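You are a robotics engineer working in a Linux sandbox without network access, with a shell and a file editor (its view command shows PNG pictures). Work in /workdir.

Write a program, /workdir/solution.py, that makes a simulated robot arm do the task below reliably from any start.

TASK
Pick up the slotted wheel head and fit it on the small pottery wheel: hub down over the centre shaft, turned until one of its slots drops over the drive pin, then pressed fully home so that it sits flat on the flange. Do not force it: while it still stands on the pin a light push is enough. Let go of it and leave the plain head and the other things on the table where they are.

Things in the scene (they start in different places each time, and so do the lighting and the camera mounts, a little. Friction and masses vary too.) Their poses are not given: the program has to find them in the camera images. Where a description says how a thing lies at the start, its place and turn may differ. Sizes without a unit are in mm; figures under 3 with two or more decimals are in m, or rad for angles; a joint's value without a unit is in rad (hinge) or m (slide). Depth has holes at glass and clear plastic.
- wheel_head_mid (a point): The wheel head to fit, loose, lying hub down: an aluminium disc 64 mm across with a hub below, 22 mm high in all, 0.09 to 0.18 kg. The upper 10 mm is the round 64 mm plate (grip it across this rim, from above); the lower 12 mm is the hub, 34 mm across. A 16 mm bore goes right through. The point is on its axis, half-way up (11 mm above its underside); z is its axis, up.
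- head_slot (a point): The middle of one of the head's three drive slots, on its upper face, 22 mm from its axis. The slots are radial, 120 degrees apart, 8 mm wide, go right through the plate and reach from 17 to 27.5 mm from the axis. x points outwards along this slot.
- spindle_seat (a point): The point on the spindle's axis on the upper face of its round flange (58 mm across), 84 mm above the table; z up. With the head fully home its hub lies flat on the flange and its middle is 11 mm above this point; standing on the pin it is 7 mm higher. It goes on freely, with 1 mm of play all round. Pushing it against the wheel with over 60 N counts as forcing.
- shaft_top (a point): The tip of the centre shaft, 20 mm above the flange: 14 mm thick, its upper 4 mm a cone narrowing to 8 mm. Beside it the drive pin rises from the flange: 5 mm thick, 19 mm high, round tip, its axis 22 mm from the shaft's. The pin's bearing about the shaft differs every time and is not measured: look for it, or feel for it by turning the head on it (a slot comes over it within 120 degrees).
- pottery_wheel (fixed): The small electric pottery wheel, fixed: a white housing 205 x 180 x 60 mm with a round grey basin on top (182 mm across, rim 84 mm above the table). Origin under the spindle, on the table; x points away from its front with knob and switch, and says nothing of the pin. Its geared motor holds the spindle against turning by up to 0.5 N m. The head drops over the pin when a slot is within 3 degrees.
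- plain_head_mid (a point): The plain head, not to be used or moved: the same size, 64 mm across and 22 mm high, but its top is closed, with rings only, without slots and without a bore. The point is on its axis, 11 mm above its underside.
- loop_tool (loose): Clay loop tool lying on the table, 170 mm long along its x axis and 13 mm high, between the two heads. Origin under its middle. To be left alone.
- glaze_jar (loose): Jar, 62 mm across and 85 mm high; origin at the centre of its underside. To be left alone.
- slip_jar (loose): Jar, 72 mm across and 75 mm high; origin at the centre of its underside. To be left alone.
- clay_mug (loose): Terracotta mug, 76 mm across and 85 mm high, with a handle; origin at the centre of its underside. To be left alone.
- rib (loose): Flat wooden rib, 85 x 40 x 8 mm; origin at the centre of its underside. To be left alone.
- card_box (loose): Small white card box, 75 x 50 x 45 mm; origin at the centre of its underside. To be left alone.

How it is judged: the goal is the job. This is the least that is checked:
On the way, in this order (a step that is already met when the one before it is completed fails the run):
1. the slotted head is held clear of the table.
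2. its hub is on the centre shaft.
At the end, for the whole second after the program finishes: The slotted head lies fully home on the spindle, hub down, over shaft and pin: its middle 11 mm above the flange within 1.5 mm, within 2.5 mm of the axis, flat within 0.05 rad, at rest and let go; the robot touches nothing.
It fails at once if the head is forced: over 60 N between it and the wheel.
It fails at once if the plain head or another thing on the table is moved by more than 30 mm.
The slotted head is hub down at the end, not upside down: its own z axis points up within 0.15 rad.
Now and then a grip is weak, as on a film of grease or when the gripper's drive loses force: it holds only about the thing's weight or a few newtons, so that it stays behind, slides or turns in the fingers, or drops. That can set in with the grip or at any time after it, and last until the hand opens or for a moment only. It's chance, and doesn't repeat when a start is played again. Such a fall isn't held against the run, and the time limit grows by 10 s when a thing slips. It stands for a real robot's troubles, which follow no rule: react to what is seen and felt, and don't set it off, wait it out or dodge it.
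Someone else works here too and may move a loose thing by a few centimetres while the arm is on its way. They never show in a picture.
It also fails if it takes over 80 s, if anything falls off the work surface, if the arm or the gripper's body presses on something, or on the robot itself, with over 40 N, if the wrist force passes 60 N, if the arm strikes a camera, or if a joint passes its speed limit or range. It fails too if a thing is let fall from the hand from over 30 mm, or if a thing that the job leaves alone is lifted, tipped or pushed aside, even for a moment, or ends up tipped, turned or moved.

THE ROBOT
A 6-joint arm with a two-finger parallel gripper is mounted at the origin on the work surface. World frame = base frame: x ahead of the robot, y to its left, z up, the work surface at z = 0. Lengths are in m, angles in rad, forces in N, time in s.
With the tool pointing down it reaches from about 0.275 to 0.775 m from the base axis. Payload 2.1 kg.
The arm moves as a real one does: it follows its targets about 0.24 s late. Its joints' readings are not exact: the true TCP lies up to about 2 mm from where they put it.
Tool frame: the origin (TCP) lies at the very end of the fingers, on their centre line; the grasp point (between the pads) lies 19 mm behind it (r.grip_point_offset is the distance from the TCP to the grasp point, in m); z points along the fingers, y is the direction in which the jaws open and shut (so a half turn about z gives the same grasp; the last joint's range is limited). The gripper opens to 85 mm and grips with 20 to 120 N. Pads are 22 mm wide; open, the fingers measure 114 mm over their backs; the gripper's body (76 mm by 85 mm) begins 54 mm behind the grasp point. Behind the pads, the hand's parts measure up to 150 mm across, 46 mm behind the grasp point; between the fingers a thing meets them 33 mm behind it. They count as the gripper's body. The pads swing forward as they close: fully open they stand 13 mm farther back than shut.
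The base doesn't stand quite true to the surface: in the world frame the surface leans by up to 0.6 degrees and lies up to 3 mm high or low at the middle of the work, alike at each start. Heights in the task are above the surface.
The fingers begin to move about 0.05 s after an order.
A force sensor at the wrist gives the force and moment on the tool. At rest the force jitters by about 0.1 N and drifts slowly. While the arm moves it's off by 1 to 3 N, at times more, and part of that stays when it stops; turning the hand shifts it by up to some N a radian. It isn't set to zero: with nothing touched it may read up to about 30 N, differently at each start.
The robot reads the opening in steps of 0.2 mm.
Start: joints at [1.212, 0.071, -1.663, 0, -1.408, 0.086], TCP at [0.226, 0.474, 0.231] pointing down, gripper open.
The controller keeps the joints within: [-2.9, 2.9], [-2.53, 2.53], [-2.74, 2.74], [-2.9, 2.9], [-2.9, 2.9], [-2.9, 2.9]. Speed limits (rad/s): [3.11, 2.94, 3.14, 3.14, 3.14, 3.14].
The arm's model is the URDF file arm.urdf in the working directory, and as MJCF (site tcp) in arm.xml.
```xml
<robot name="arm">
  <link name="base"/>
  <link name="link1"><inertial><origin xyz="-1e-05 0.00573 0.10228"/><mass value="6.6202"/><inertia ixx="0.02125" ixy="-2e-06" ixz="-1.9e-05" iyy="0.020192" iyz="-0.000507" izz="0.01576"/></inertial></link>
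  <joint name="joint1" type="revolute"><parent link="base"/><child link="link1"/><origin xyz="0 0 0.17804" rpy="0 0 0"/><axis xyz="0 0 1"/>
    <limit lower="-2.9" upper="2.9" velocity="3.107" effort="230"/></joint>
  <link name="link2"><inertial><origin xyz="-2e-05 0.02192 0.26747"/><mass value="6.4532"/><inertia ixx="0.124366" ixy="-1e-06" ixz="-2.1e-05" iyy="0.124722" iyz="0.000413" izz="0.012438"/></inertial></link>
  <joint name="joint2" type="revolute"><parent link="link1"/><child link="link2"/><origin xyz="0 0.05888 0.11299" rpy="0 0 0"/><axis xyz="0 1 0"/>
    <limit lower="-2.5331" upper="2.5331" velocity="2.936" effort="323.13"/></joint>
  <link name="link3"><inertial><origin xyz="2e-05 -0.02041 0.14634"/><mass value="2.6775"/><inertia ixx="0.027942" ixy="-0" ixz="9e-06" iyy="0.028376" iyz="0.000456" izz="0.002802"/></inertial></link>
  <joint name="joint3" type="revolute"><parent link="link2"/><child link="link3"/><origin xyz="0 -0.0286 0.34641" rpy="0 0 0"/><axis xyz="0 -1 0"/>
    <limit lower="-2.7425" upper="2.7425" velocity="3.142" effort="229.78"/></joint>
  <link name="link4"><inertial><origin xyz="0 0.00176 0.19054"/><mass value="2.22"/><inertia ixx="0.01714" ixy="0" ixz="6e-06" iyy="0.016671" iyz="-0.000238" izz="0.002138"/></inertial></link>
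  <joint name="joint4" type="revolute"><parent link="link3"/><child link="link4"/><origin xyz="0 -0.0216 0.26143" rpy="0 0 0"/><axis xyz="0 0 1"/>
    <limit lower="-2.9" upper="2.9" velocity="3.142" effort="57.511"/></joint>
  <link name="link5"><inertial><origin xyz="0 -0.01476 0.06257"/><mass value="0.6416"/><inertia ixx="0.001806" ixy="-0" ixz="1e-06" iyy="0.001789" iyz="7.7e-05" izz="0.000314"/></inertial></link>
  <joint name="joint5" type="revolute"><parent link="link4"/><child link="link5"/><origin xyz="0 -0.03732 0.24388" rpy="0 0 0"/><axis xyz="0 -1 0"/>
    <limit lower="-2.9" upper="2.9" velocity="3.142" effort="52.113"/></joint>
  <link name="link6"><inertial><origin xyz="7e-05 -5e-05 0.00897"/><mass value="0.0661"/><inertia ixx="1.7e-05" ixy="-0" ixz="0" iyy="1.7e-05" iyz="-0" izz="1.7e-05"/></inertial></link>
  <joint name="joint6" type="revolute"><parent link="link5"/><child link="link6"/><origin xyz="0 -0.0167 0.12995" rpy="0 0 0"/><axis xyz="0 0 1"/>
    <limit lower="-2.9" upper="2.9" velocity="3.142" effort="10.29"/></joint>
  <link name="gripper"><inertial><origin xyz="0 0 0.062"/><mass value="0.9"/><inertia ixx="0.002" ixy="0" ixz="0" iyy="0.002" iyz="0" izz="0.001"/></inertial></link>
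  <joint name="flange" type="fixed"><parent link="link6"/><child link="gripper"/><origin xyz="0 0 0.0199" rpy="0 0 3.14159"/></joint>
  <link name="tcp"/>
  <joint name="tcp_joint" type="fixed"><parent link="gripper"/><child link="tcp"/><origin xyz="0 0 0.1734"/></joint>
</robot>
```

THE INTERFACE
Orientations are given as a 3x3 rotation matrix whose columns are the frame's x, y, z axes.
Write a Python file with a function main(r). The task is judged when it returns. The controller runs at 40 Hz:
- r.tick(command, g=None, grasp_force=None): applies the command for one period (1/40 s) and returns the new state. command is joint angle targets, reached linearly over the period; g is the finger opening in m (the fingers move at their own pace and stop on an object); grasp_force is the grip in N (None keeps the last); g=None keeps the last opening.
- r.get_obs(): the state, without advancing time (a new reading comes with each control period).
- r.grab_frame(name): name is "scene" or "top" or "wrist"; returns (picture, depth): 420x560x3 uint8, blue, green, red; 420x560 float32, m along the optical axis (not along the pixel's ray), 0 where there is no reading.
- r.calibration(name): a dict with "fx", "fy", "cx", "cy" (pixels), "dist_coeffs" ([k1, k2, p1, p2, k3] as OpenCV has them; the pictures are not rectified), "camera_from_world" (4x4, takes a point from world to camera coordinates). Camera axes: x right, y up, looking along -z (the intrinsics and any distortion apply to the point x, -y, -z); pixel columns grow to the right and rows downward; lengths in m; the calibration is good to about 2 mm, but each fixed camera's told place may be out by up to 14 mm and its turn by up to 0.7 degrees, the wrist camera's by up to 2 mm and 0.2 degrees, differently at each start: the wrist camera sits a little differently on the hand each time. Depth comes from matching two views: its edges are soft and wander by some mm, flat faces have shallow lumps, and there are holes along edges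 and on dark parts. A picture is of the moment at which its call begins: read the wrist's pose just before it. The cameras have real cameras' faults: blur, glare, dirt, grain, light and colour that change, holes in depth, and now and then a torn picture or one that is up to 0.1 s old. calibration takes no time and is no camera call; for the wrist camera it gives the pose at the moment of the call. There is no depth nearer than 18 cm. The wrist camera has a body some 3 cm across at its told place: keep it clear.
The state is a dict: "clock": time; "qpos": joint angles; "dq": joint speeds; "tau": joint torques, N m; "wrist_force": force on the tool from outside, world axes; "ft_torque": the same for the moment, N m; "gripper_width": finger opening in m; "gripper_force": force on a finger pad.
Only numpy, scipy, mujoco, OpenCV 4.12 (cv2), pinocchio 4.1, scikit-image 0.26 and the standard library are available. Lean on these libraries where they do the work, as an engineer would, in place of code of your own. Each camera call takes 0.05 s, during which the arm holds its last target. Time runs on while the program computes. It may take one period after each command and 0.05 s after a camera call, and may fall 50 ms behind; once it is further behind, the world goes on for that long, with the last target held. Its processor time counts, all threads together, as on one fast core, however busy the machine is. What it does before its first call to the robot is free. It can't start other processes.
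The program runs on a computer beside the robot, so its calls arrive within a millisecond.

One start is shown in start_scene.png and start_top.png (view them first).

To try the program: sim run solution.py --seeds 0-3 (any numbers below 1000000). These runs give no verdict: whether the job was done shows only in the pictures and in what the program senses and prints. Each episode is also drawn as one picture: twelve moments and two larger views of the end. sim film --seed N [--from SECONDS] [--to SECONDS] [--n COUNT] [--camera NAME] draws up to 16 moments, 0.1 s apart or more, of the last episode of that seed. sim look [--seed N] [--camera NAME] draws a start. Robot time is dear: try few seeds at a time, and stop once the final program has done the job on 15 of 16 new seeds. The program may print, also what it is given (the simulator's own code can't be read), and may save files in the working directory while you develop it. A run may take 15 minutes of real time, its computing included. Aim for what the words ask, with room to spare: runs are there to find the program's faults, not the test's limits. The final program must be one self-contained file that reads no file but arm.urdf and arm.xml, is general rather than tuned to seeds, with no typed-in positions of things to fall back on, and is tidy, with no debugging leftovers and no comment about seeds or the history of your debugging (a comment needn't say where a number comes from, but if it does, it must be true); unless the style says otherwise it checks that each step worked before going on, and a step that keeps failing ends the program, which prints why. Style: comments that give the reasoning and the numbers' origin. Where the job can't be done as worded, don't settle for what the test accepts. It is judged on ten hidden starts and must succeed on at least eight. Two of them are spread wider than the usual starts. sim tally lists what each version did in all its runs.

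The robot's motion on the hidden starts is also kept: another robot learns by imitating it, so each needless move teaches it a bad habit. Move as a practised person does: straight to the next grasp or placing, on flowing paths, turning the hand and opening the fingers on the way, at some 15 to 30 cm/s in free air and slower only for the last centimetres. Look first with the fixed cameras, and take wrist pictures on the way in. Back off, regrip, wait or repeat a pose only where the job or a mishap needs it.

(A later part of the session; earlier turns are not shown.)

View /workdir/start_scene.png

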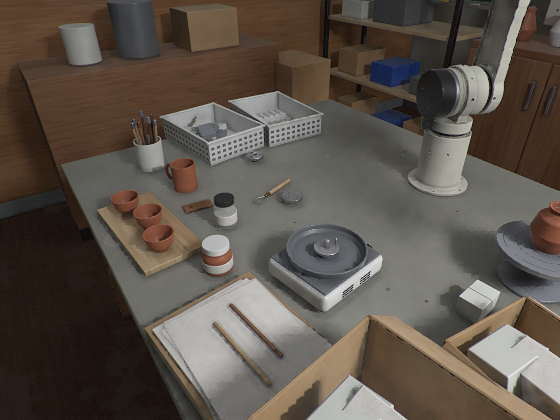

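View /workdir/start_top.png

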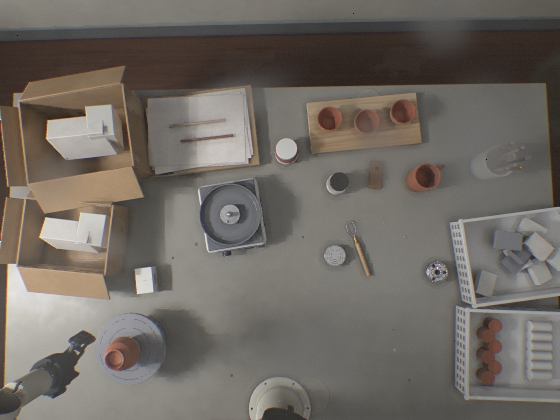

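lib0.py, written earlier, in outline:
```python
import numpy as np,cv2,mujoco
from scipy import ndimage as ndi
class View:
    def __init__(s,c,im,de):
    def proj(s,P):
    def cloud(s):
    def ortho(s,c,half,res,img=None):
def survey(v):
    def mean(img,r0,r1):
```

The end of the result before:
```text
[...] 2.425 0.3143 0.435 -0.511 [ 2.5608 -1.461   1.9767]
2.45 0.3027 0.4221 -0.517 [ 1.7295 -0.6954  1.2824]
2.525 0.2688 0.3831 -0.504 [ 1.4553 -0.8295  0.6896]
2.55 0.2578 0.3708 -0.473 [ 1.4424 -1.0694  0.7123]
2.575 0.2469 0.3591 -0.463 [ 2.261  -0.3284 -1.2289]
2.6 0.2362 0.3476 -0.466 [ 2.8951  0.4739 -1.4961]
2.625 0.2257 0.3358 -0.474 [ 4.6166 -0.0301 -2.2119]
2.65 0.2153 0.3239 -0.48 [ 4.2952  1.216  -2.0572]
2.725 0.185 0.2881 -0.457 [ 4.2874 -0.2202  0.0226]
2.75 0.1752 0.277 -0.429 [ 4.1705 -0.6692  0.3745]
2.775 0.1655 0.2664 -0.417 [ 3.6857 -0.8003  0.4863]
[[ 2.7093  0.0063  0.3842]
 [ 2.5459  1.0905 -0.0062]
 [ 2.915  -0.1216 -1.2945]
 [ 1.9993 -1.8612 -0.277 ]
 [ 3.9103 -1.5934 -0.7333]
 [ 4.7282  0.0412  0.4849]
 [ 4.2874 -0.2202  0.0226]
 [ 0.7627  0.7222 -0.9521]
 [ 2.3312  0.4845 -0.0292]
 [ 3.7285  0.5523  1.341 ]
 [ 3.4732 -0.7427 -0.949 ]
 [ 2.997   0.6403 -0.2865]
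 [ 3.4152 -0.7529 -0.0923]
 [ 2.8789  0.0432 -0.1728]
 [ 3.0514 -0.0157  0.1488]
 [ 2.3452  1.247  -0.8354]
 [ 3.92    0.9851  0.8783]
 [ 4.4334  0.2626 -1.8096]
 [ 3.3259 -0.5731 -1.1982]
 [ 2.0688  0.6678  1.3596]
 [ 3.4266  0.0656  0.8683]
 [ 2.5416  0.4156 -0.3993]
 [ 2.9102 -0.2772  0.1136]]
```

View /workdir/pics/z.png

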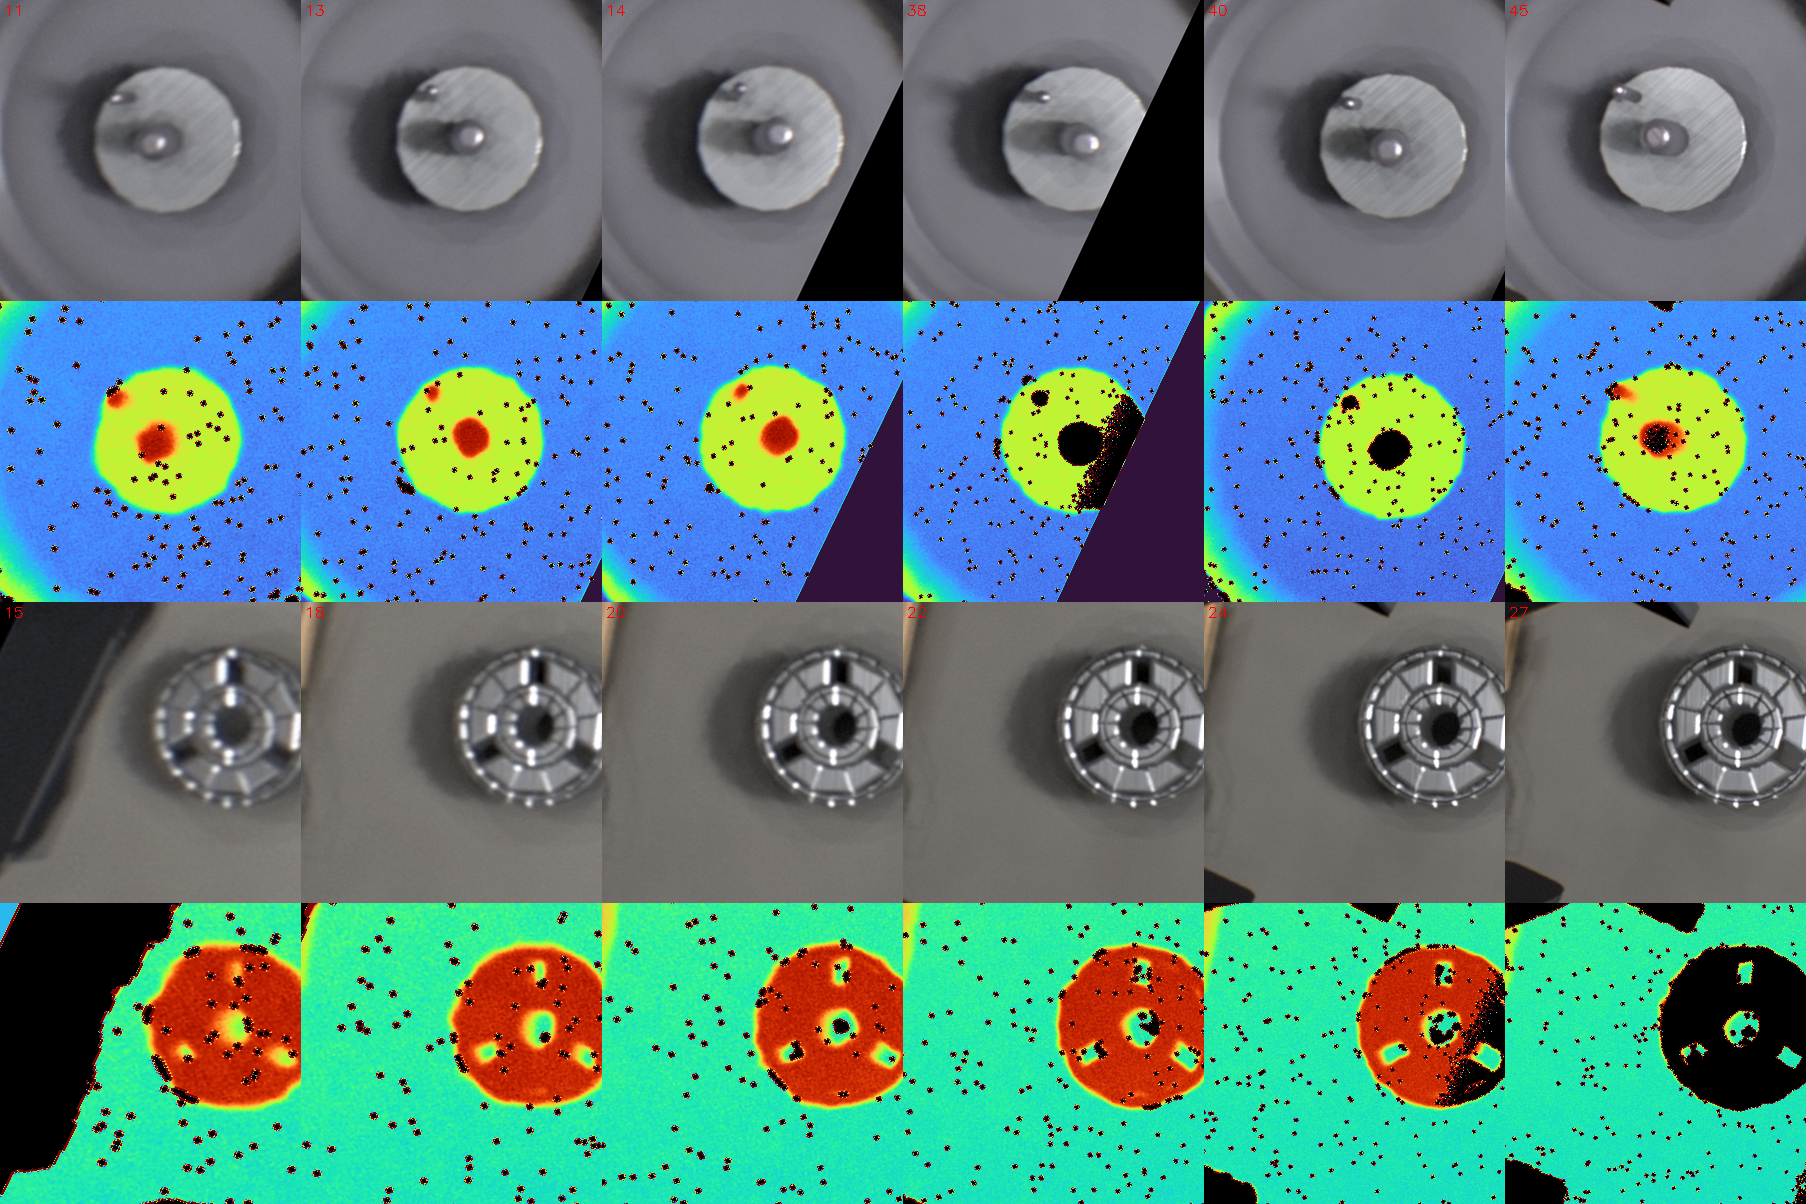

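```bash
cd /workdir; cat > v5.py <<'E'
from lib0 import *
from scipy.optimize import least_squares
from scipy import signal
d=load('data/fly0')
c=np.array([d['head'][0]+.0095,d['head'][1]+.0355,.0255])
T=[]
for k in (21,27):
    o,cal,im,de=d['fr'][k];v=View(cal,im,de);T.append(v.ortho(c,.04,.0001))
v=View(*d['fr'][45][1:]);T.append(v.ortho([d['wheel'][0]-.004,d['wheel'][1]+.008,.088],.04,.0001))
v=View(*d['fr'][13][1:]);T.append(v.ortho([d['wheel'][0]-.004,d['wheel'][1]+.008,.088],.04,.0001))
cv2.imwrite('pics/z.png',np.vstack([np.hstack(T[:2]),np.hstack(T[2:])]))
t=np.array([l[2]['clock'] for l in d['log']]);qc=np.array([l[1] for l in d['log']]);q=np.array([l[2]['qpos'] for l in d['log']])
tt=np.arange(t[0],t[-1],.001)
t2=np.c_[t-.025,t].ravel();
for j in (0,1,2,5):
    u2=np.c_[np.r_[qc[0,j],qc[:-1,j]],qc[:,j]].ravel();u=np.interp(tt,t2,u2)
    def f(x):
        y=u-u[0]
        for tau in x[1:]:
            a=np.exp(-.001/abs(tau));y=signal.lfilter([1-a],[1,-a],y)
        return np.interp(t-x[0],tt,y)+u[0]-q[:,j]
    r=least_squares(f,[.1,.05,.07]);print(j,r.x,r.fun.std())
E
python3 v5.py
```

View /workdir/pics/z.png

```text
0 [0.0526 0.06   0.1192] 0.0004046324378375804
1 [0.0766 0.0568 0.1021] 0.0009463284227314181
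2 [0.0738 0.0402 0.1219] 0.0006574437203637464
5 [0.0324 0.0808 0.121 ] 0.00015049483687394713
```

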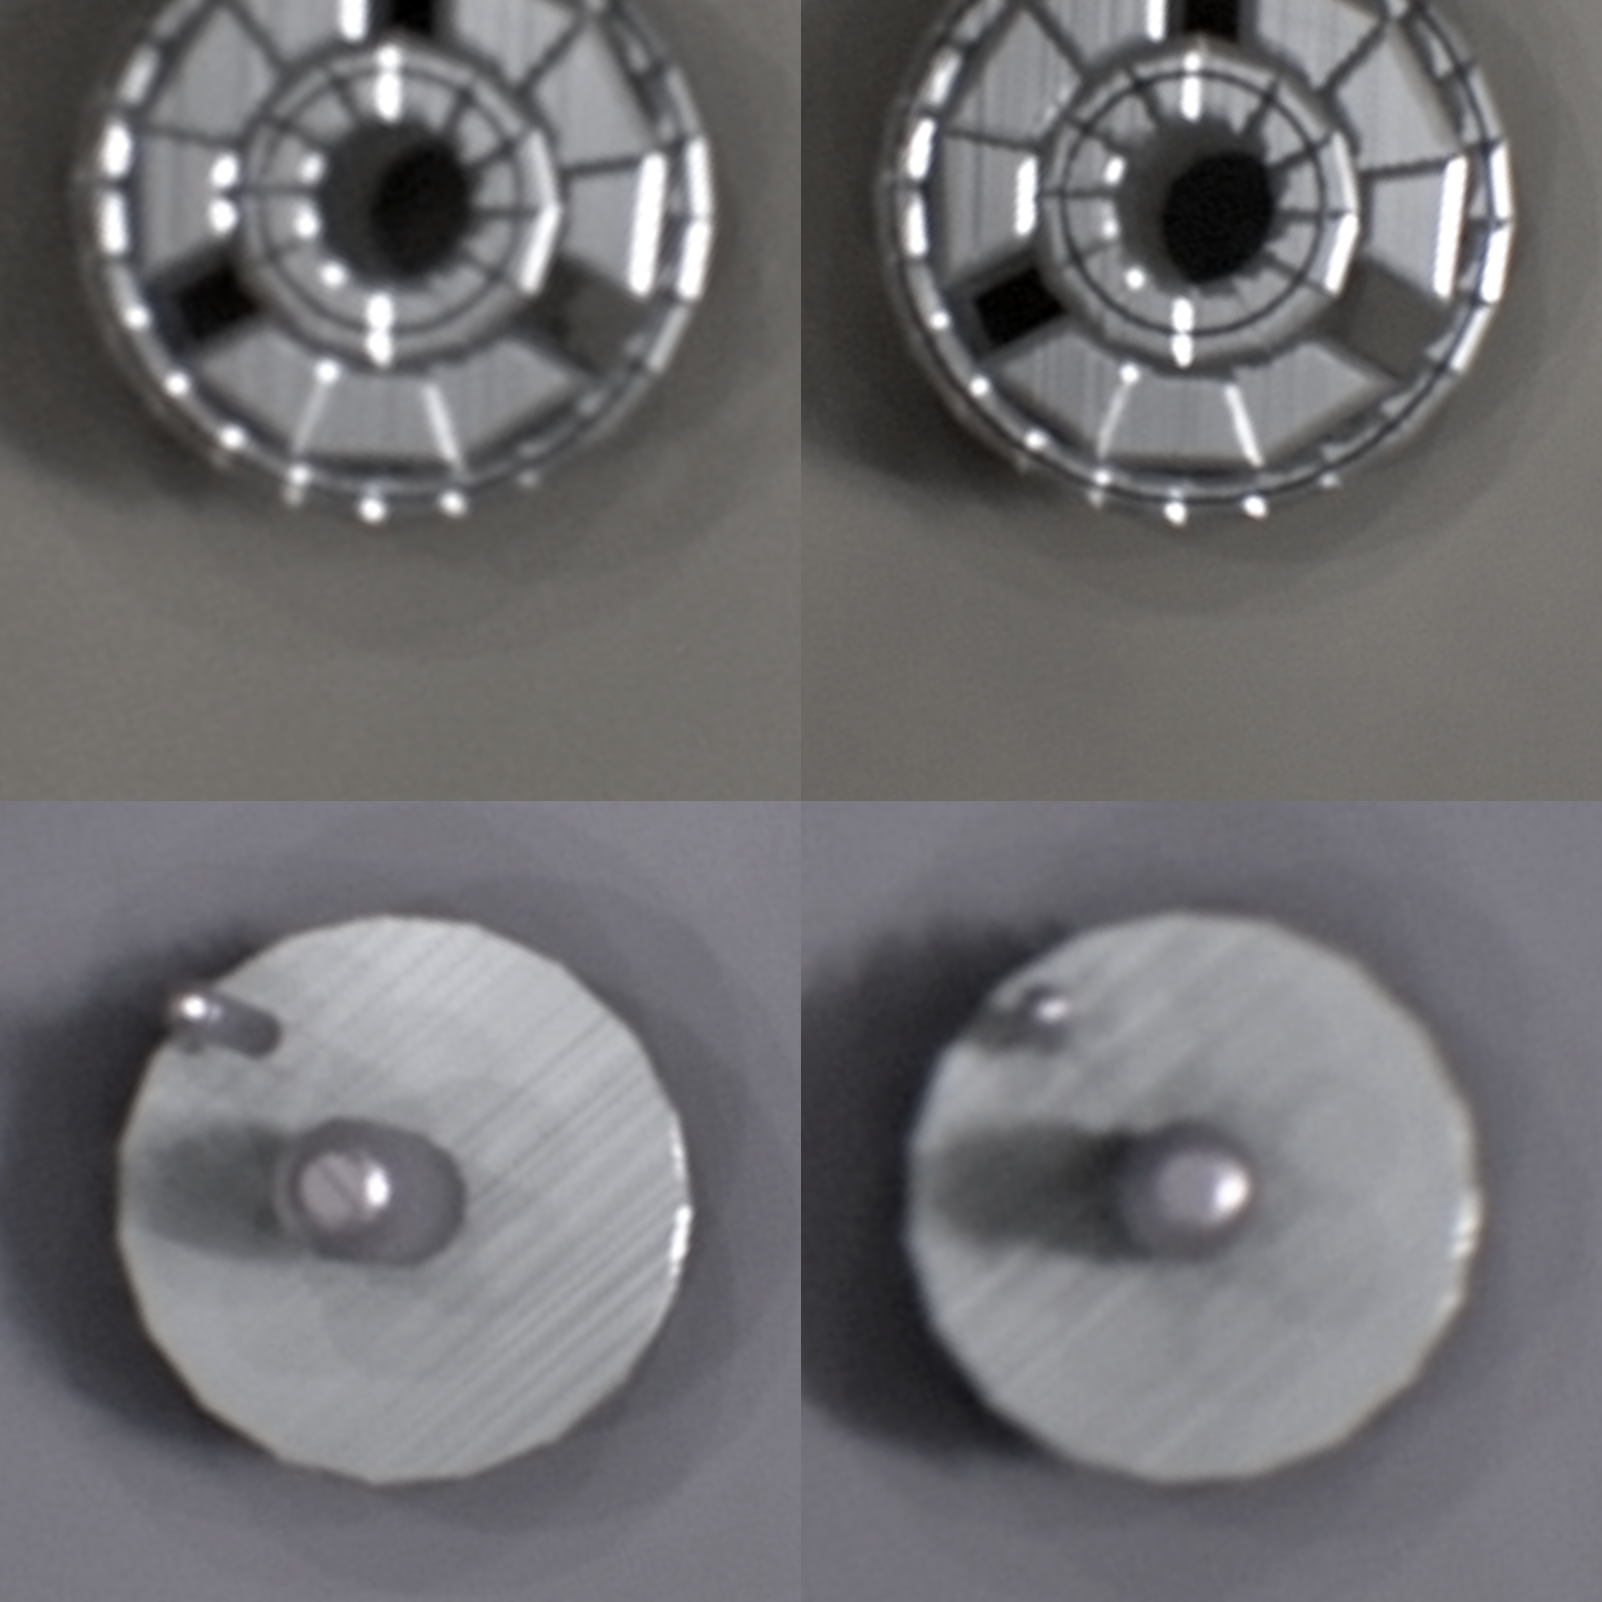

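```bash
cd /workdir; cat > vis.py <<'E'
import cv2
import mujoco
import numpy as np
from scipy import ndimage
from scipy.interpolate import BSpline
from scipy.optimize import least_squares
from scipy.spatial.transform import Rotation
cv2.setNumThreads(1)
HEAD_R, HEAD_H, BORE_R, HUB_R, HUB_H = 0.032, 0.022, 0.008, 0.017, 0.012
FLANGE_R, FLANGE_Z, SHAFT_H = 0.029, 0.084, 0.020
PIN_ORBIT, PIN_H = 0.022, 0.019
PITCH = 2*np.pi/3
UP=np.array([0,0,1.])
def wrap(a, period=2*np.pi): return (a+period/2)%period-period/2
def frame(origin, normal=UP, spin=0.0):
    axis=np.cross(UP,normal); T=np.eye(4)
    lean=Rotation.from_rotvec(axis/np.sinc(np.arccos(np.clip(normal[2],-1,1))/np.pi))
    T[:3,:3]=(lean*Rotation.from_rotvec(spin*UP)).as_matrix();T[:3,3]=origin
    return T
def apply(T,p): return p@T[:3,:3].T+T[:3,3]
def polar(r,a,z=0.):
    return np.stack(np.broadcast_arrays(r*np.cos(a),r*np.sin(a),z),-1)
def grid(half,step):
    a=np.arange(-round(half/step),round(half/step)+1)*step
    x,y=np.meshgrid(a,a,indexing='ij');return np.stack([x,y,0*x],-1)
def fit_plane(p,tol):
    keep=np.ones(len(p),bool)
    for _ in range(5):
        c=p[keep].mean(0);n=np.linalg.eigh(np.cov(p[keep].T))[1][:,0];e=np.abs((p-c)@n)
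        keep=e<max(tol,2.5*np.median(e[keep]))
    return c,n*np.sign(n[2]),keep
class View:
    _rays={}
    def __init__(s,name,cal,im,de):
        s.name=name;s.depth=de;s.im=im
        s.grey=cv2.cvtColor(im,cv2.COLOR_BGR2GRAY).astype(np.float32)
        s.K=np.array([[cal['fx'],0,cal['cx']],[0,cal['fy'],cal['cy']],[0,0,1]]);s.dist=np.asarray(cal['dist_coeffs'],float)
        s.from_world=np.diag([1,-1,-1,1.])@cal['camera_from_world'];s.to_world=np.linalg.inv(s.from_world);s.eye=s.to_world[:3,3]
    def pixels(s,P):
        Q=apply(s.from_world,P);x=Q[...,0]/Q[...,2];y=Q[...,1]/Q[...,2];k1,k2,p1,p2,k3=s.dist
        r2=x*x+y*y;f=1+r2*(k1+r2*(k2+r2*k3))
        u=s.K[0,0]*(x*f+2*p1*x*y+p2*(r2+2*x*x))+s.K[0,2];v=s.K[1,1]*(y*f+p1*(r2+2*y*y)+2*p2*x*y)+s.K[1,2]
        return u.astype(np.float32),v.astype(np.float32),Q[...,2]
    def sample(s,img,P):
        u,v,_=s.pixels(P);return cv2.remap(img,u,v,cv2.INTER_LINEAR,borderMode=cv2.BORDER_REPLICATE)
    def relief(s,T,pts):
        P=apply(T,pts);u,v,z=s.pixels(P);d=cv2.remap(s.depth,u,v,cv2.INTER_NEAREST)
        h=((s.eye-T[:3,3])@T[:3,2])*(1-d/z)
        return np.where(d>0,h,np.nan)
    def cloud(s,depth):
        if s.name not in s._rays:
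            uv=np.stack(np.meshgrid(np.arange(0,560,2.),np.arange(0,420,2.)),-1)
            n=cv2.undistortPoints(uv.reshape(-1,1,2),s.K,s.dist).reshape(uv.shape)
            s._rays[s.name]=np.dstack([n,np.ones(uv.shape[:2])])
        return apply(s.to_world,s._rays[s.name]*depth[::2,::2,None])

def band(r,lo,hi):
    k=((r>=lo)&(r<hi)).astype(np.float32);return k/k.sum()
def corr(img,k): return cv2.filter2D(img.astype(np.float32),-1,k,borderType=cv2.BORDER_CONSTANT)
def radii(half,step): return np.linalg.norm(grid(half,step),axis=-1)

def see_spindle(view,guess,normal,dbg=None):
    pts=grid(.075,.0015);T=frame(guess,normal);h=view.relief(T,pts);r=radii(.045,.0015)
    on,floor=np.abs(h)<.008,np.abs(h+.019)<.008
    sign=on*1.-floor
    score=corr(sign,band(r,.012,.028)-band(r,.030,.044))
    k=np.unravel_index(score.argmax(),score.shape)
    if score[k]<.8: return None
    near=np.linalg.norm(pts-pts[k],axis=-1)<.026
    if (near&on).sum()<100: return None
    lift=np.median(h[near&on]);c=apply(T,pts[k]);c=view.eye+(c-view.eye)*(1-lift/((view.eye-c)@normal))
    T=frame(c,normal)
    a=np.arange(0,2*np.pi,np.pi/45);rr=FLANGE_R+np.arange(-.004,.0041,.00025)
    ok=(np.abs(view.relief(T,polar(.024,a[:,None])))<.004)[:,0]&(view.relief(T,polar(.034,a[:,None]))<-.01)[:,0]
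    if ok.sum()<35: return None
    a=a[ok]
    prof=view.sample(view.grey,apply(T,polar(rr,a[:,None])))
    g=-ndimage.gaussian_filter1d(prof,2,axis=1,order=1)
    edge=rr[g.argmax(1)]
    A=np.c_[np.cos(a),np.sin(a)]
    fit=least_squares(lambda x:A@x+FLANGE_R-.0002-edge,np.zeros(2),jac=lambda x:A,loss='cauchy',f_scale=.0004,x_scale=.001)
    good=np.abs(fit.fun)<.0007
    c=apply(T,np.r_[fit.x,0]);T=frame(c,normal)
    pts=grid(.04,.0005);h=view.relief(T,pts)
    valid=np.isfinite(h)&(h<.03);hh=np.where(valid,np.clip(h,0,.019),0).astype(np.float32)
    sm=cv2.GaussianBlur(hh,(0,0),2.5)/np.maximum(cv2.GaussianBlur(valid.astype(np.float32),(0,0),2.5),.2)
    th=np.radians(np.arange(0,360,.5));zs=np.linspace(.006,.017,6)
    eye=apply(np.linalg.inv(T),view.eye);P=polar(PIN_ORBIT,th[:,None],zs);P=eye+(P-eye)*(eye[2]/(eye[2]-zs))[:,None]
    s=ndimage.map_coordinates(sm,[P[...,0]/.0005+80,P[...,1]/.0005+80],order=1)@(zs**2/(zs**2).sum())
    s=ndimage.gaussian_filter1d(s,4,mode='wrap')
    return c,th[s.argmax()],s.max(),good.sum(),ok.sum(),np.median(fit.fun),score[k]

def see_heads(view):
    depth=np.where(view.depth>0,view.depth,cv2.medianBlur(view.depth,5))
    valid=cv2.erode((depth>0).astype(np.uint8),np.ones((3,3)))[::2,::2]>0
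    P=view.cloud(cv2.blur(depth,(3,3)))
    du,dv=np.gradient(P,axis=1),np.gradient(P,axis=0)
    n=np.cross(du,dv);area=np.linalg.norm(n,axis=-1)
    flat=(np.abs(n[...,2])>.7*area)&ndimage.binary_erosion(valid)
    count,lab=cv2.connectedComponents(flat.astype(np.uint8),connectivity=4)
    size=np.bincount(lab[flat],area[flat],count)
    out=[]
    for i in np.flatnonzero((size>.0007)&(size<.0036)):
        p=P[lab==i];c,nrm,keep=fit_plane(p,.001);T=frame(c,nrm)
        pts=grid(.06,.001);h=view.relief(T,pts);r=radii(.04,.001)
        sign=(np.abs(h)<.003)*1.-(h<-.003)
        score=corr(sign,band(r,.027,.032)-band(r,.032,.037)+.3*band(r,0.0,.032))
        k=np.unravel_index(score.argmax(),score.shape)
        T=frame(apply(T,pts[k]),nrm)
        a=np.arange(0,2*np.pi,np.pi/90)
        bore=np.nanmedian(view.relief(T,polar(np.array([.002,.004,.006]),a[:,None])))
        ring=view.relief(T,polar(np.linspace(.019,.026,6),a[:,None]))
        dip=np.where(np.isfinite(ring),np.clip(-ring/.006,0,1),.3).mean(1)
        z=(dip*np.exp(3j*a)).mean()
        out.append((T[:3,3],nrm,score[k],bore,abs(z),np.degrees(np.angle(z)/3),size[i]))
    return out
E
cat > v6.py <<'E'
from vis import *
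from lib0 import load
import time
d=load('data/fly0');np.set_printoptions(precision=1)
for k,(o,c,im,de) in enumerate(d['fr']):
    v=View('w',c,im,de);t=time.time();s=see_spindle(v,np.r_[d['wheel'],.084],UP);t1=time.time()-t
    if s: print(k,'SP',s[0]*1000,'pin %.1f h %.1f good %d/%d dr %.2f sc %.2f'%(np.degrees(s[1]),s[2]*1000,s[3],s[4],s[5]*1000,s[6]),'ms',round(t1*1000),v.eye*1000)
for k,(o,c,im,de) in enumerate(d['fr']):
    v=View('w',c,im,de);t=time.time();s=see_heads(v);t1=time.time()-t
    for h in s: print(k,'H',h[0]*1000,np.degrees(h[1][:2]),'sc %.2f bore %.1f slot %.3f ang %.1f area %.0f'%(h[2],h[3]*1000,h[4],h[5],h[6]*1e6),round(t1*1000))
E
python3 v6.py 2>&1 | grep -v Warn
```

```text
  bore=np.nanmedian(view.relief(T,polar(np.array([.002,.004,.006]),a[:,None])))
9 SP [527.6 108.5  87.9] pin 219.0 h 13.3 good 45/61 dr 0.24 sc 1.45 ms 127 [463.5 280.4 367.8]
10 SP [527.2 108.3  87.9] pin 221.0 h 12.4 good 77/85 dr 0.37 sc 1.88 ms 25 [489.1 234.2 356.8]
11 SP [527.3 107.8  87.7] pin 221.5 h 14.6 good 73/82 dr 0.40 sc 1.91 ms 17 [511.4 189.1 347.4]
12 SP [527.3 107.4  87.6] pin 222.0 h 13.0 good 67/86 dr 0.41 sc 1.96 ms 18 [529.3 146.  339.6]
13 SP [527.5 107.1  87.4] pin 219.5 h 14.3 good 81/86 dr 0.41 sc 1.96 ms 18 [543.1 105.4 333.5]
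14 SP [527.4 106.6  87.4] pin 218.0 h 12.2 good 82/85 dr 0.36 sc 1.88 ms 17 [553.   67.7 328.5]
15 SP [527.9 106.7  87.5] pin 217.0 h 14.0 good 51/53 dr 0.13 sc 1.16 ms 17 [559.6  32.8 324. ]
37 SP [527.7 108.5  87.3] pin 214.5 h 1.2 good 35/39 dr 0.13 sc 0.83 ms 24 [517.4  47.8 288.8]
38 SP [527.4 108.8  87.2] pin 220.0 h 3.3 good 51/61 dr 0.24 sc 1.45 ms 24 [512.6  82.9 284.9]
39 SP [527.4 108.5  87.2] pin 218.5 h 6.0 good 75/85 dr 0.17 sc 1.95 ms 24 [513.  112.1 281.5]
40 SP [529.9 115.8  86.5] pin 221.5 h 9.4 good 72/83 dr 0.26 sc 1.96 ms 24 [519.1 134.6 278.9]
41 SP [527.6 108.2  87.4] pin 222.0 h 14.7 good 79/86 dr 0.23 sc 1.95 ms 19 [527.1 150.9 277.8]
42 SP [527.6 108.2  87.5] pin 221.5 h 14.8 good 70/84 dr 0.31 sc 1.95 ms 16 [534.7 161.4 277.4]
43 SP [527.5 108.1  87.5] pin 221.0 h 13.5 good 65/86 dr 0.30 sc 1.94 ms 20 [539.3 166.4 277.3]
44 SP [527.5 108.1  87.5] pin 222.0 h 13.4 good 66/87 dr 0.31 sc 1.94 ms 18 [540.7 167.7 277.6]
45 SP [527.5 108.1  87.4] pin 222.0 h 13.6 good 66/87 dr 0.32 sc 1.93 ms 18 [541.  168.1 277.6]
0 H [368.2 412.1  50. ] [0.6 0.3] sc 0.80 bore 0.0 slot 0.075 ang -14.4 area 3379 486
0 H [201.9 417.4 190.9] [1.1 1.1] sc 0.82 bore -1.1 slot 0.032 ang 7.4 area 920 486
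1 H [371.4 402.7  50. ] [0.6 0.3] sc 0.80 bore 0.2 slot 0.067 ang 44.7 area 3414 50
1 H [201.4 417.3 190.9] [0.9 2. ] sc 0.78 bore -1.3 slot 0.024 ang 15.4 area 908 50
2 H [371.1 402.8  49.9] [0.5 0.3] sc 0.78 bore 0.3 slot 0.093 ang 43.8 area 3281 41
2 H [202.  416.3 190.9] [1.3 1.6] sc 0.74 bore -1.1 slot 0.010 ang -36.4 area 933 41
3 H [509.8 487.9   8.1] [0.5 0.2] sc 0.47 bore 0.1 slot 0.016 ang -50.6 area 1407 52
3 H [359.3 399.6  50.1] [0.6 0.4] sc 0.86 bore 0.0 slot 0.072 ang 45.5 area 3182 52
4 H [359.5 519.2  85.9] [-35.3   3.8] sc 0.78 bore 0.0 slot 0.020 ang -54.7 area 2732 67
4 H [494.8 497.9   8.3] [-0.1 -0.9] sc 0.36 bore -0.4 slot 0.029 ang -2.3 area 772 67
4 H [370.4 401.9  49.8] [0.5 0.9] sc 0.81 bore -0.3 slot 0.061 ang 48.6 area 3174 67
5 H [360.4 520.6  86.5] [-35.1   4.2] sc 0.61 bore 0.0 slot 0.012 ang 0.6 area 1840 55
5 H [368.4 411.8  49.6] [0.5 0.3] sc 0.79 bore 0.0 slot 0.084 ang -14.6 area 3118 55
5 H [199.8 417.6 190.7] [2.9 0.2] sc 1.05 bore -1.1 slot 0.001 ang -58.6 area 938 55
6 H [361.3 396.   49.6] [0.7 0.3] sc 0.78 bore 0.2 slot 0.078 ang 45.2 area 3033 53
6 H [201.  420.6 187.2] [-26.2  14.5] sc 0.68 bore 0.8 slot 0.059 ang -42.4 area 739 53
6 H [511.8 163.8  70.5] [ 2.3 -4.1] sc 0.48 bore -1.0 slot 0.024 ang 25.9 area 2233 53
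7 H [360.6 397.7  49.5] [0.6 0.1] sc 0.81 bore 0.1 slot 0.082 ang 43.7 area 3069 93
7 H [547.5 162.2  68.8] [0.7 0.2] sc 0.74 bore -0.1 slot 0.006 ang 18.3 area 3224 93
7 H [460.  155.8  66.1] [0.7 0.2] sc 0.70 bore 4.5 slot 0.023 ang -27.0 area 1747 93
7 H [470.3 114.5  69.4] [3. 1.] sc 0.33 bore 18.6 slot 0.023 ang -50.0 area 1380 93
8 H [357.5 406.   49.4] [0.6 0.2] sc 0.84 bore -0.1 slot 0.074 ang -16.3 area 3275 55
8 H [584.6 165.3  64.8] [0.8 0.9] sc 0.64 bore 8.3 slot 0.003 ang -5.5 area 1101 55
8 H [459.5 154.1  66.2] [0.6 0.4] sc 0.67 bore 15.0 slot 0.004 ang -29.8 area 1590 55
9 H [356.4 406.2  49.4] [0.6 0.4] sc 0.77 bore 0.1 slot 0.022 ang 8.1 area 2596 106
9 H [241.4 397.2  19.3] [11.9 -4. ] sc 0.49 bore 2.1 slot 0.013 ang -40.2 area 1119 106
9 H [586.2 166.3  64.4] [0.7 0.5] sc 0.66 bore 10.2 slot 0.003 ang -20.4 area 952 106
9 H [460.6 154.2  65.9] [0.7 0.1] sc 0.65 bore 10.5 slot 0.004 ang -33.0 area 1337 106
9 H [530.6 105.5  88. ] [0.4 1. ] sc 0.85 bore 12.8 slot 0.013 ang 21.3 area 1286 106
9 H [596.2  55.3  89.3] [ 35.6 -20.7] sc 0.57 bore -0.4 slot 0.036 ang 30.4 area 1375 106
9 H [526.1 -73.1   1.8] [-32.7 -32.9] sc 0.61 bore 0.5 slot 0.020 ang 43.2 area 2008 106
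10 H [584.3 164.7  64.7] [1.2 1.2] sc 0.64 bore 6.5 slot 0.002 ang 11.8 area 897 57
10 H [460.9 153.7  66.1] [0.  0.5] sc 0.60 bore 8.4 slot 0.003 ang -32.9 area 1204 57
10 H [522.5 108.5  87.9] [0.9 0.2] sc 0.86 bore 2.5 slot 0.015 ang 50.4 area 1879 57
11 H [586.8 164.7  64.4] [1.1 0.8] sc 0.64 bore 8.3 slot 0.010 ang 29.8 area 837 104
11 H [460.1 154.5  65.6] [1.  0.2] sc 0.59 bore 8.7 slot 0.002 ang -27.6 area 938 104
11 H [523.2 104.9  87.7] [0.7 0.3] sc 0.83 bore 13.6 slot 0.012 ang 51.4 area 1864 104
12 H [460.5 151.7  65.8] [0.5 0.1] sc 0.53 bore 5.5 slot 0.003 ang 23.9 area 714 54
12 H [523.5 105.2  87.6] [0.8 0.5] sc 0.81 bore 17.8 slot 0.012 ang -57.2 area 1871 54
13 H [523.7 110.8  87.4] [0.7 0.3] sc 0.81 bore 17.9 slot 0.006 ang 25.6 area 1903 35
14 H [524.7 103.5  87.5] [0.8 0.3] sc 0.82 bore 4.7 slot 0.010 ang -9.4 area 1940 59
14 H [592.8  62.   64. ] [0.3 0.9] sc 0.54 bore 6.6 slot 0.002 ang -51.1 area 755 59
14 H [ 545.1 -176.2   26.6] [0.9 0.4] sc 1.31 bore -10.0 slot 0.113 ang 57.3 area 2235 59
15 H [530.2 110.9  87.5] [ 0.6 -0.2] sc 0.80 bore 16.8 slot 0.024 ang 5.9 area 1176 53
15 H [593.9  61.1  64.5] [ 1.2 -0.3] sc 0.59 bore 7.8 slot 0.003 ang 45.2 area 904 53
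15 H [469.5  50.9  65.9] [0.9 0.2] sc 0.56 bore 6.4 slot 0.001 ang -2.5 area 738 53
16 H [469.3  50.2  66.1] [ 0.5 -0.3] sc 0.64 bore 7.2 slot 0.003 ang 2.7 area 849 39
16 H [ 546.4 -176.4   26.3] [0.9 0.3] sc 1.71 bore -12.8 slot 0.143 ang 57.4 area 2511 39
17 H [469.3  41.4  63.7] [0.7 0.2] sc 0.60 bore 7.4 slot 0.001 ang 51.2 area 953 40
17 H [ 546.  -185.5   24. ] [0.4 0.1] sc 1.77 bore -13.6 slot 0.157 ang 57.6 area 2341 40
18 H [469.5  49.3  65.9] [0.9 0. ] sc 0.57 bore 9.1 slot 0.006 ang 46.3 area 965 54
18 H [ 546.4 -177.1   26.2] [ 0.6 -0. ] sc 1.71 bore -15.7 slot 0.144 ang 56.7 area 2207 54
19 H [ 545.4 -176.5   26.1] [0.7 0.1] sc 1.60 bore -18.6 slot 0.157 ang 58.7 area 2112 39
20 H [ 545.1 -177.    26. ] [0.9 0.2] sc 1.69 bore -19.0 slot 0.156 ang 57.4 area 2137 38
21 H [ 545.3 -177.    26. ] [1. 0.] sc 1.65 bore -20.6 slot 0.155 ang 56.7 area 2075 40
22 H [ 545.4 -177.3   25.9] [0.9 0.3] sc 1.74 bore -21.1 slot 0.155 ang 58.1 area 2172 39
23 H [ 545.6 -180.    19.6] [0.8 0.2] sc 1.74 bore -21.2 slot 0.151 ang 57.7 area 2104 35
24 H [ 545.4 -176.6   25.8] [0.8 0.3] sc 1.51 bore -21.4 slot 0.143 ang 58.4 area 1743 58
24 H [ 546.  -259.7    4.6] [ 1.1 -0.2] sc 0.55 bore -0.6 slot 0.001 ang -52.6 area 879 58
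25 H [ 546.1 -260.2    3.9] [1.2 0.8] sc 0.58 bore 0.3 slot 0.001 ang -7.7 area 898 38
26 H [ 546.  -260.3    4.3] [ 0.7 -0.1] sc 0.58 bore -0.3 slot 0.000 ang 9.9 area 921 40
27 H [ 545.7 -260.1    4.2] [1.  0.3] sc 0.60 bore 0.1 slot 0.002 ang 52.2 area 912 39
28 H [ 545.6 -260.2    4.3] [1.3 0.4] sc 0.59 bore -0.1 slot 0.002 ang -56.0 area 980 39
29 H [ 574.5 -312.6    2.5] [ 2.4 -9.3] sc 0.53 bore 1.4 slot 0.008 ang -35.8 area 1167 37
30 H [ 546.3 -175.9   33.6] [0.8 0.1] sc 1.61 bore -21.3 slot 0.154 ang 58.7 area 1960 38
31 H [ 546.6 -176.6   25.9] [0.8 0.3] sc 1.67 bore -21.1 slot 0.137 ang 57.8 area 2050 56
31 H [ 546.  -259.2    5.6] [ 0.9 -1.5] sc 0.57 bore -1.2 slot 0.004 ang -57.2 area 832 56
32 H [ 545.9 -176.7   26. ] [0.8 0.3] sc 1.69 bore -20.8 slot 0.149 ang 56.1 area 2107 54
32 H [ 604.  -270.9    4.3] [ 1.7 -1.6] sc 0.56 bore -0.5 slot 0.004 ang -36.7 area 819 54
33 H [ 545.2 -177.1   26. ] [0.9 0.1] sc 1.69 bore -18.8 slot 0.145 ang 57.9 area 2123 39
34 H [468.8  48.3  66. ] [ 0.7 -0.6] sc 0.45 bore nan slot 0.004 ang -59.9 area 777 57
34 H [ 546.3 -176.7   26.1] [0.8 0.3] sc 1.71 bore -13.7 slot 0.147 ang 57.6 area 2168 57
35 H [509.6  52.5  68.3] [1.7 2.1] sc 0.32 bore -0.3 slot 0.017 ang 0.0 area 1156 92
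35 H [468.   49.7  65.7] [0.9 0.1] sc 0.60 bore 10.9 slot 0.029 ang -57.0 area 1164 92
35 H [ 545.4 -176.6   26.1] [0.8 0. ] sc 1.85 bore -12.2 slot 0.149 ang 57.2 area 2426 92
35 H [ 566.  -282.2    4.9] [ 0.3 -0.9] sc 0.53 bore -0.6 slot 0.024 ang 5.1 area 891 92
36 H [468.   50.5  65.8] [0.4 0.3] sc 0.63 bore 8.4 slot 0.003 ang 52.8 area 1021 33
37 H [468.9  51.3  65.6] [0.9 0.3] sc 0.55 bore 7.6 slot 0.001 ang 27.0 area 837 52
37 H [ 544.8 -178.2   23. ] [  1.9 -14.2] sc 0.60 bore -5.1 slot 0.036 ang -49.6 area 2869 52
38 H [526.2 112.3  87.1] [0.6 0.3] sc 0.76 bore 0.1 slot 0.034 ang 14.2 area 1424 54
38 H [ 545.2 -174.6   26.4] [1.4 0.6] sc 0.70 bore 16.9 slot 0.049 ang 51.3 area 736 54
39 H [532.3 107.2  87.1] [0.8 0.3] sc 0.82 bore 0.9 slot 0.009 ang -36.6 area 1973 38
40 H [526.8 118.8  86.5] [0.7 0.3] sc 0.83 bore 0.7 slot 0.009 ang 12.8 area 1985 37
41 H [530.7 104.5  87.4] [0.9 0.3] sc 0.85 bore 5.7 slot 0.012 ang -55.7 area 1981 36
42 H [523.7 106.   87.5] [0.7 0.2] sc 0.87 bore 7.3 slot 0.022 ang -57.7 area 1952 30
43 H [585.7 163.7  64. ] [0.9 0.2] sc 0.57 bore 6.9 slot 0.010 ang -9.8 area 755 64
43 H [531.7 105.   87.4] [0.8 0.1] sc 0.85 bore 14.2 slot 0.008 ang 0.9 area 1927 64
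43 H [566.1 -74.3   4.1] [0.9 0.5] sc 0.44 bore -0.3 slot 0.008 ang -9.7 area 3375 64
44 H [586.8 163.9  64.1] [1.  0.4] sc 0.59 bore 7.4 slot 0.009 ang -4.7 area 803 63
44 H [530.6 103.9  87.4] [0.7 0.2] sc 0.88 bore 15.9 slot 0.004 ang -41.5 area 1966 63
44 H [567.3 -73.8   4.1] [1.  0.5] sc 0.45 bore 0.1 slot 0.007 ang -11.5 area 3263 63
45 H [585.8 163.9  64.1] [1.  0.3] sc 0.62 bore 6.1 slot 0.009 ang -3.5 area 816 77
45 H [530.7 104.9  87.4] [0.8 0.2] sc 0.86 bore 15.7 slot 0.004 ang -56.3 area 1955 77
45 H [569.8 -73.7   4.1] [0.8 0.4] sc 0.46 bore -0.2 slot 0.012 ang 5.1 area 3425 77
```

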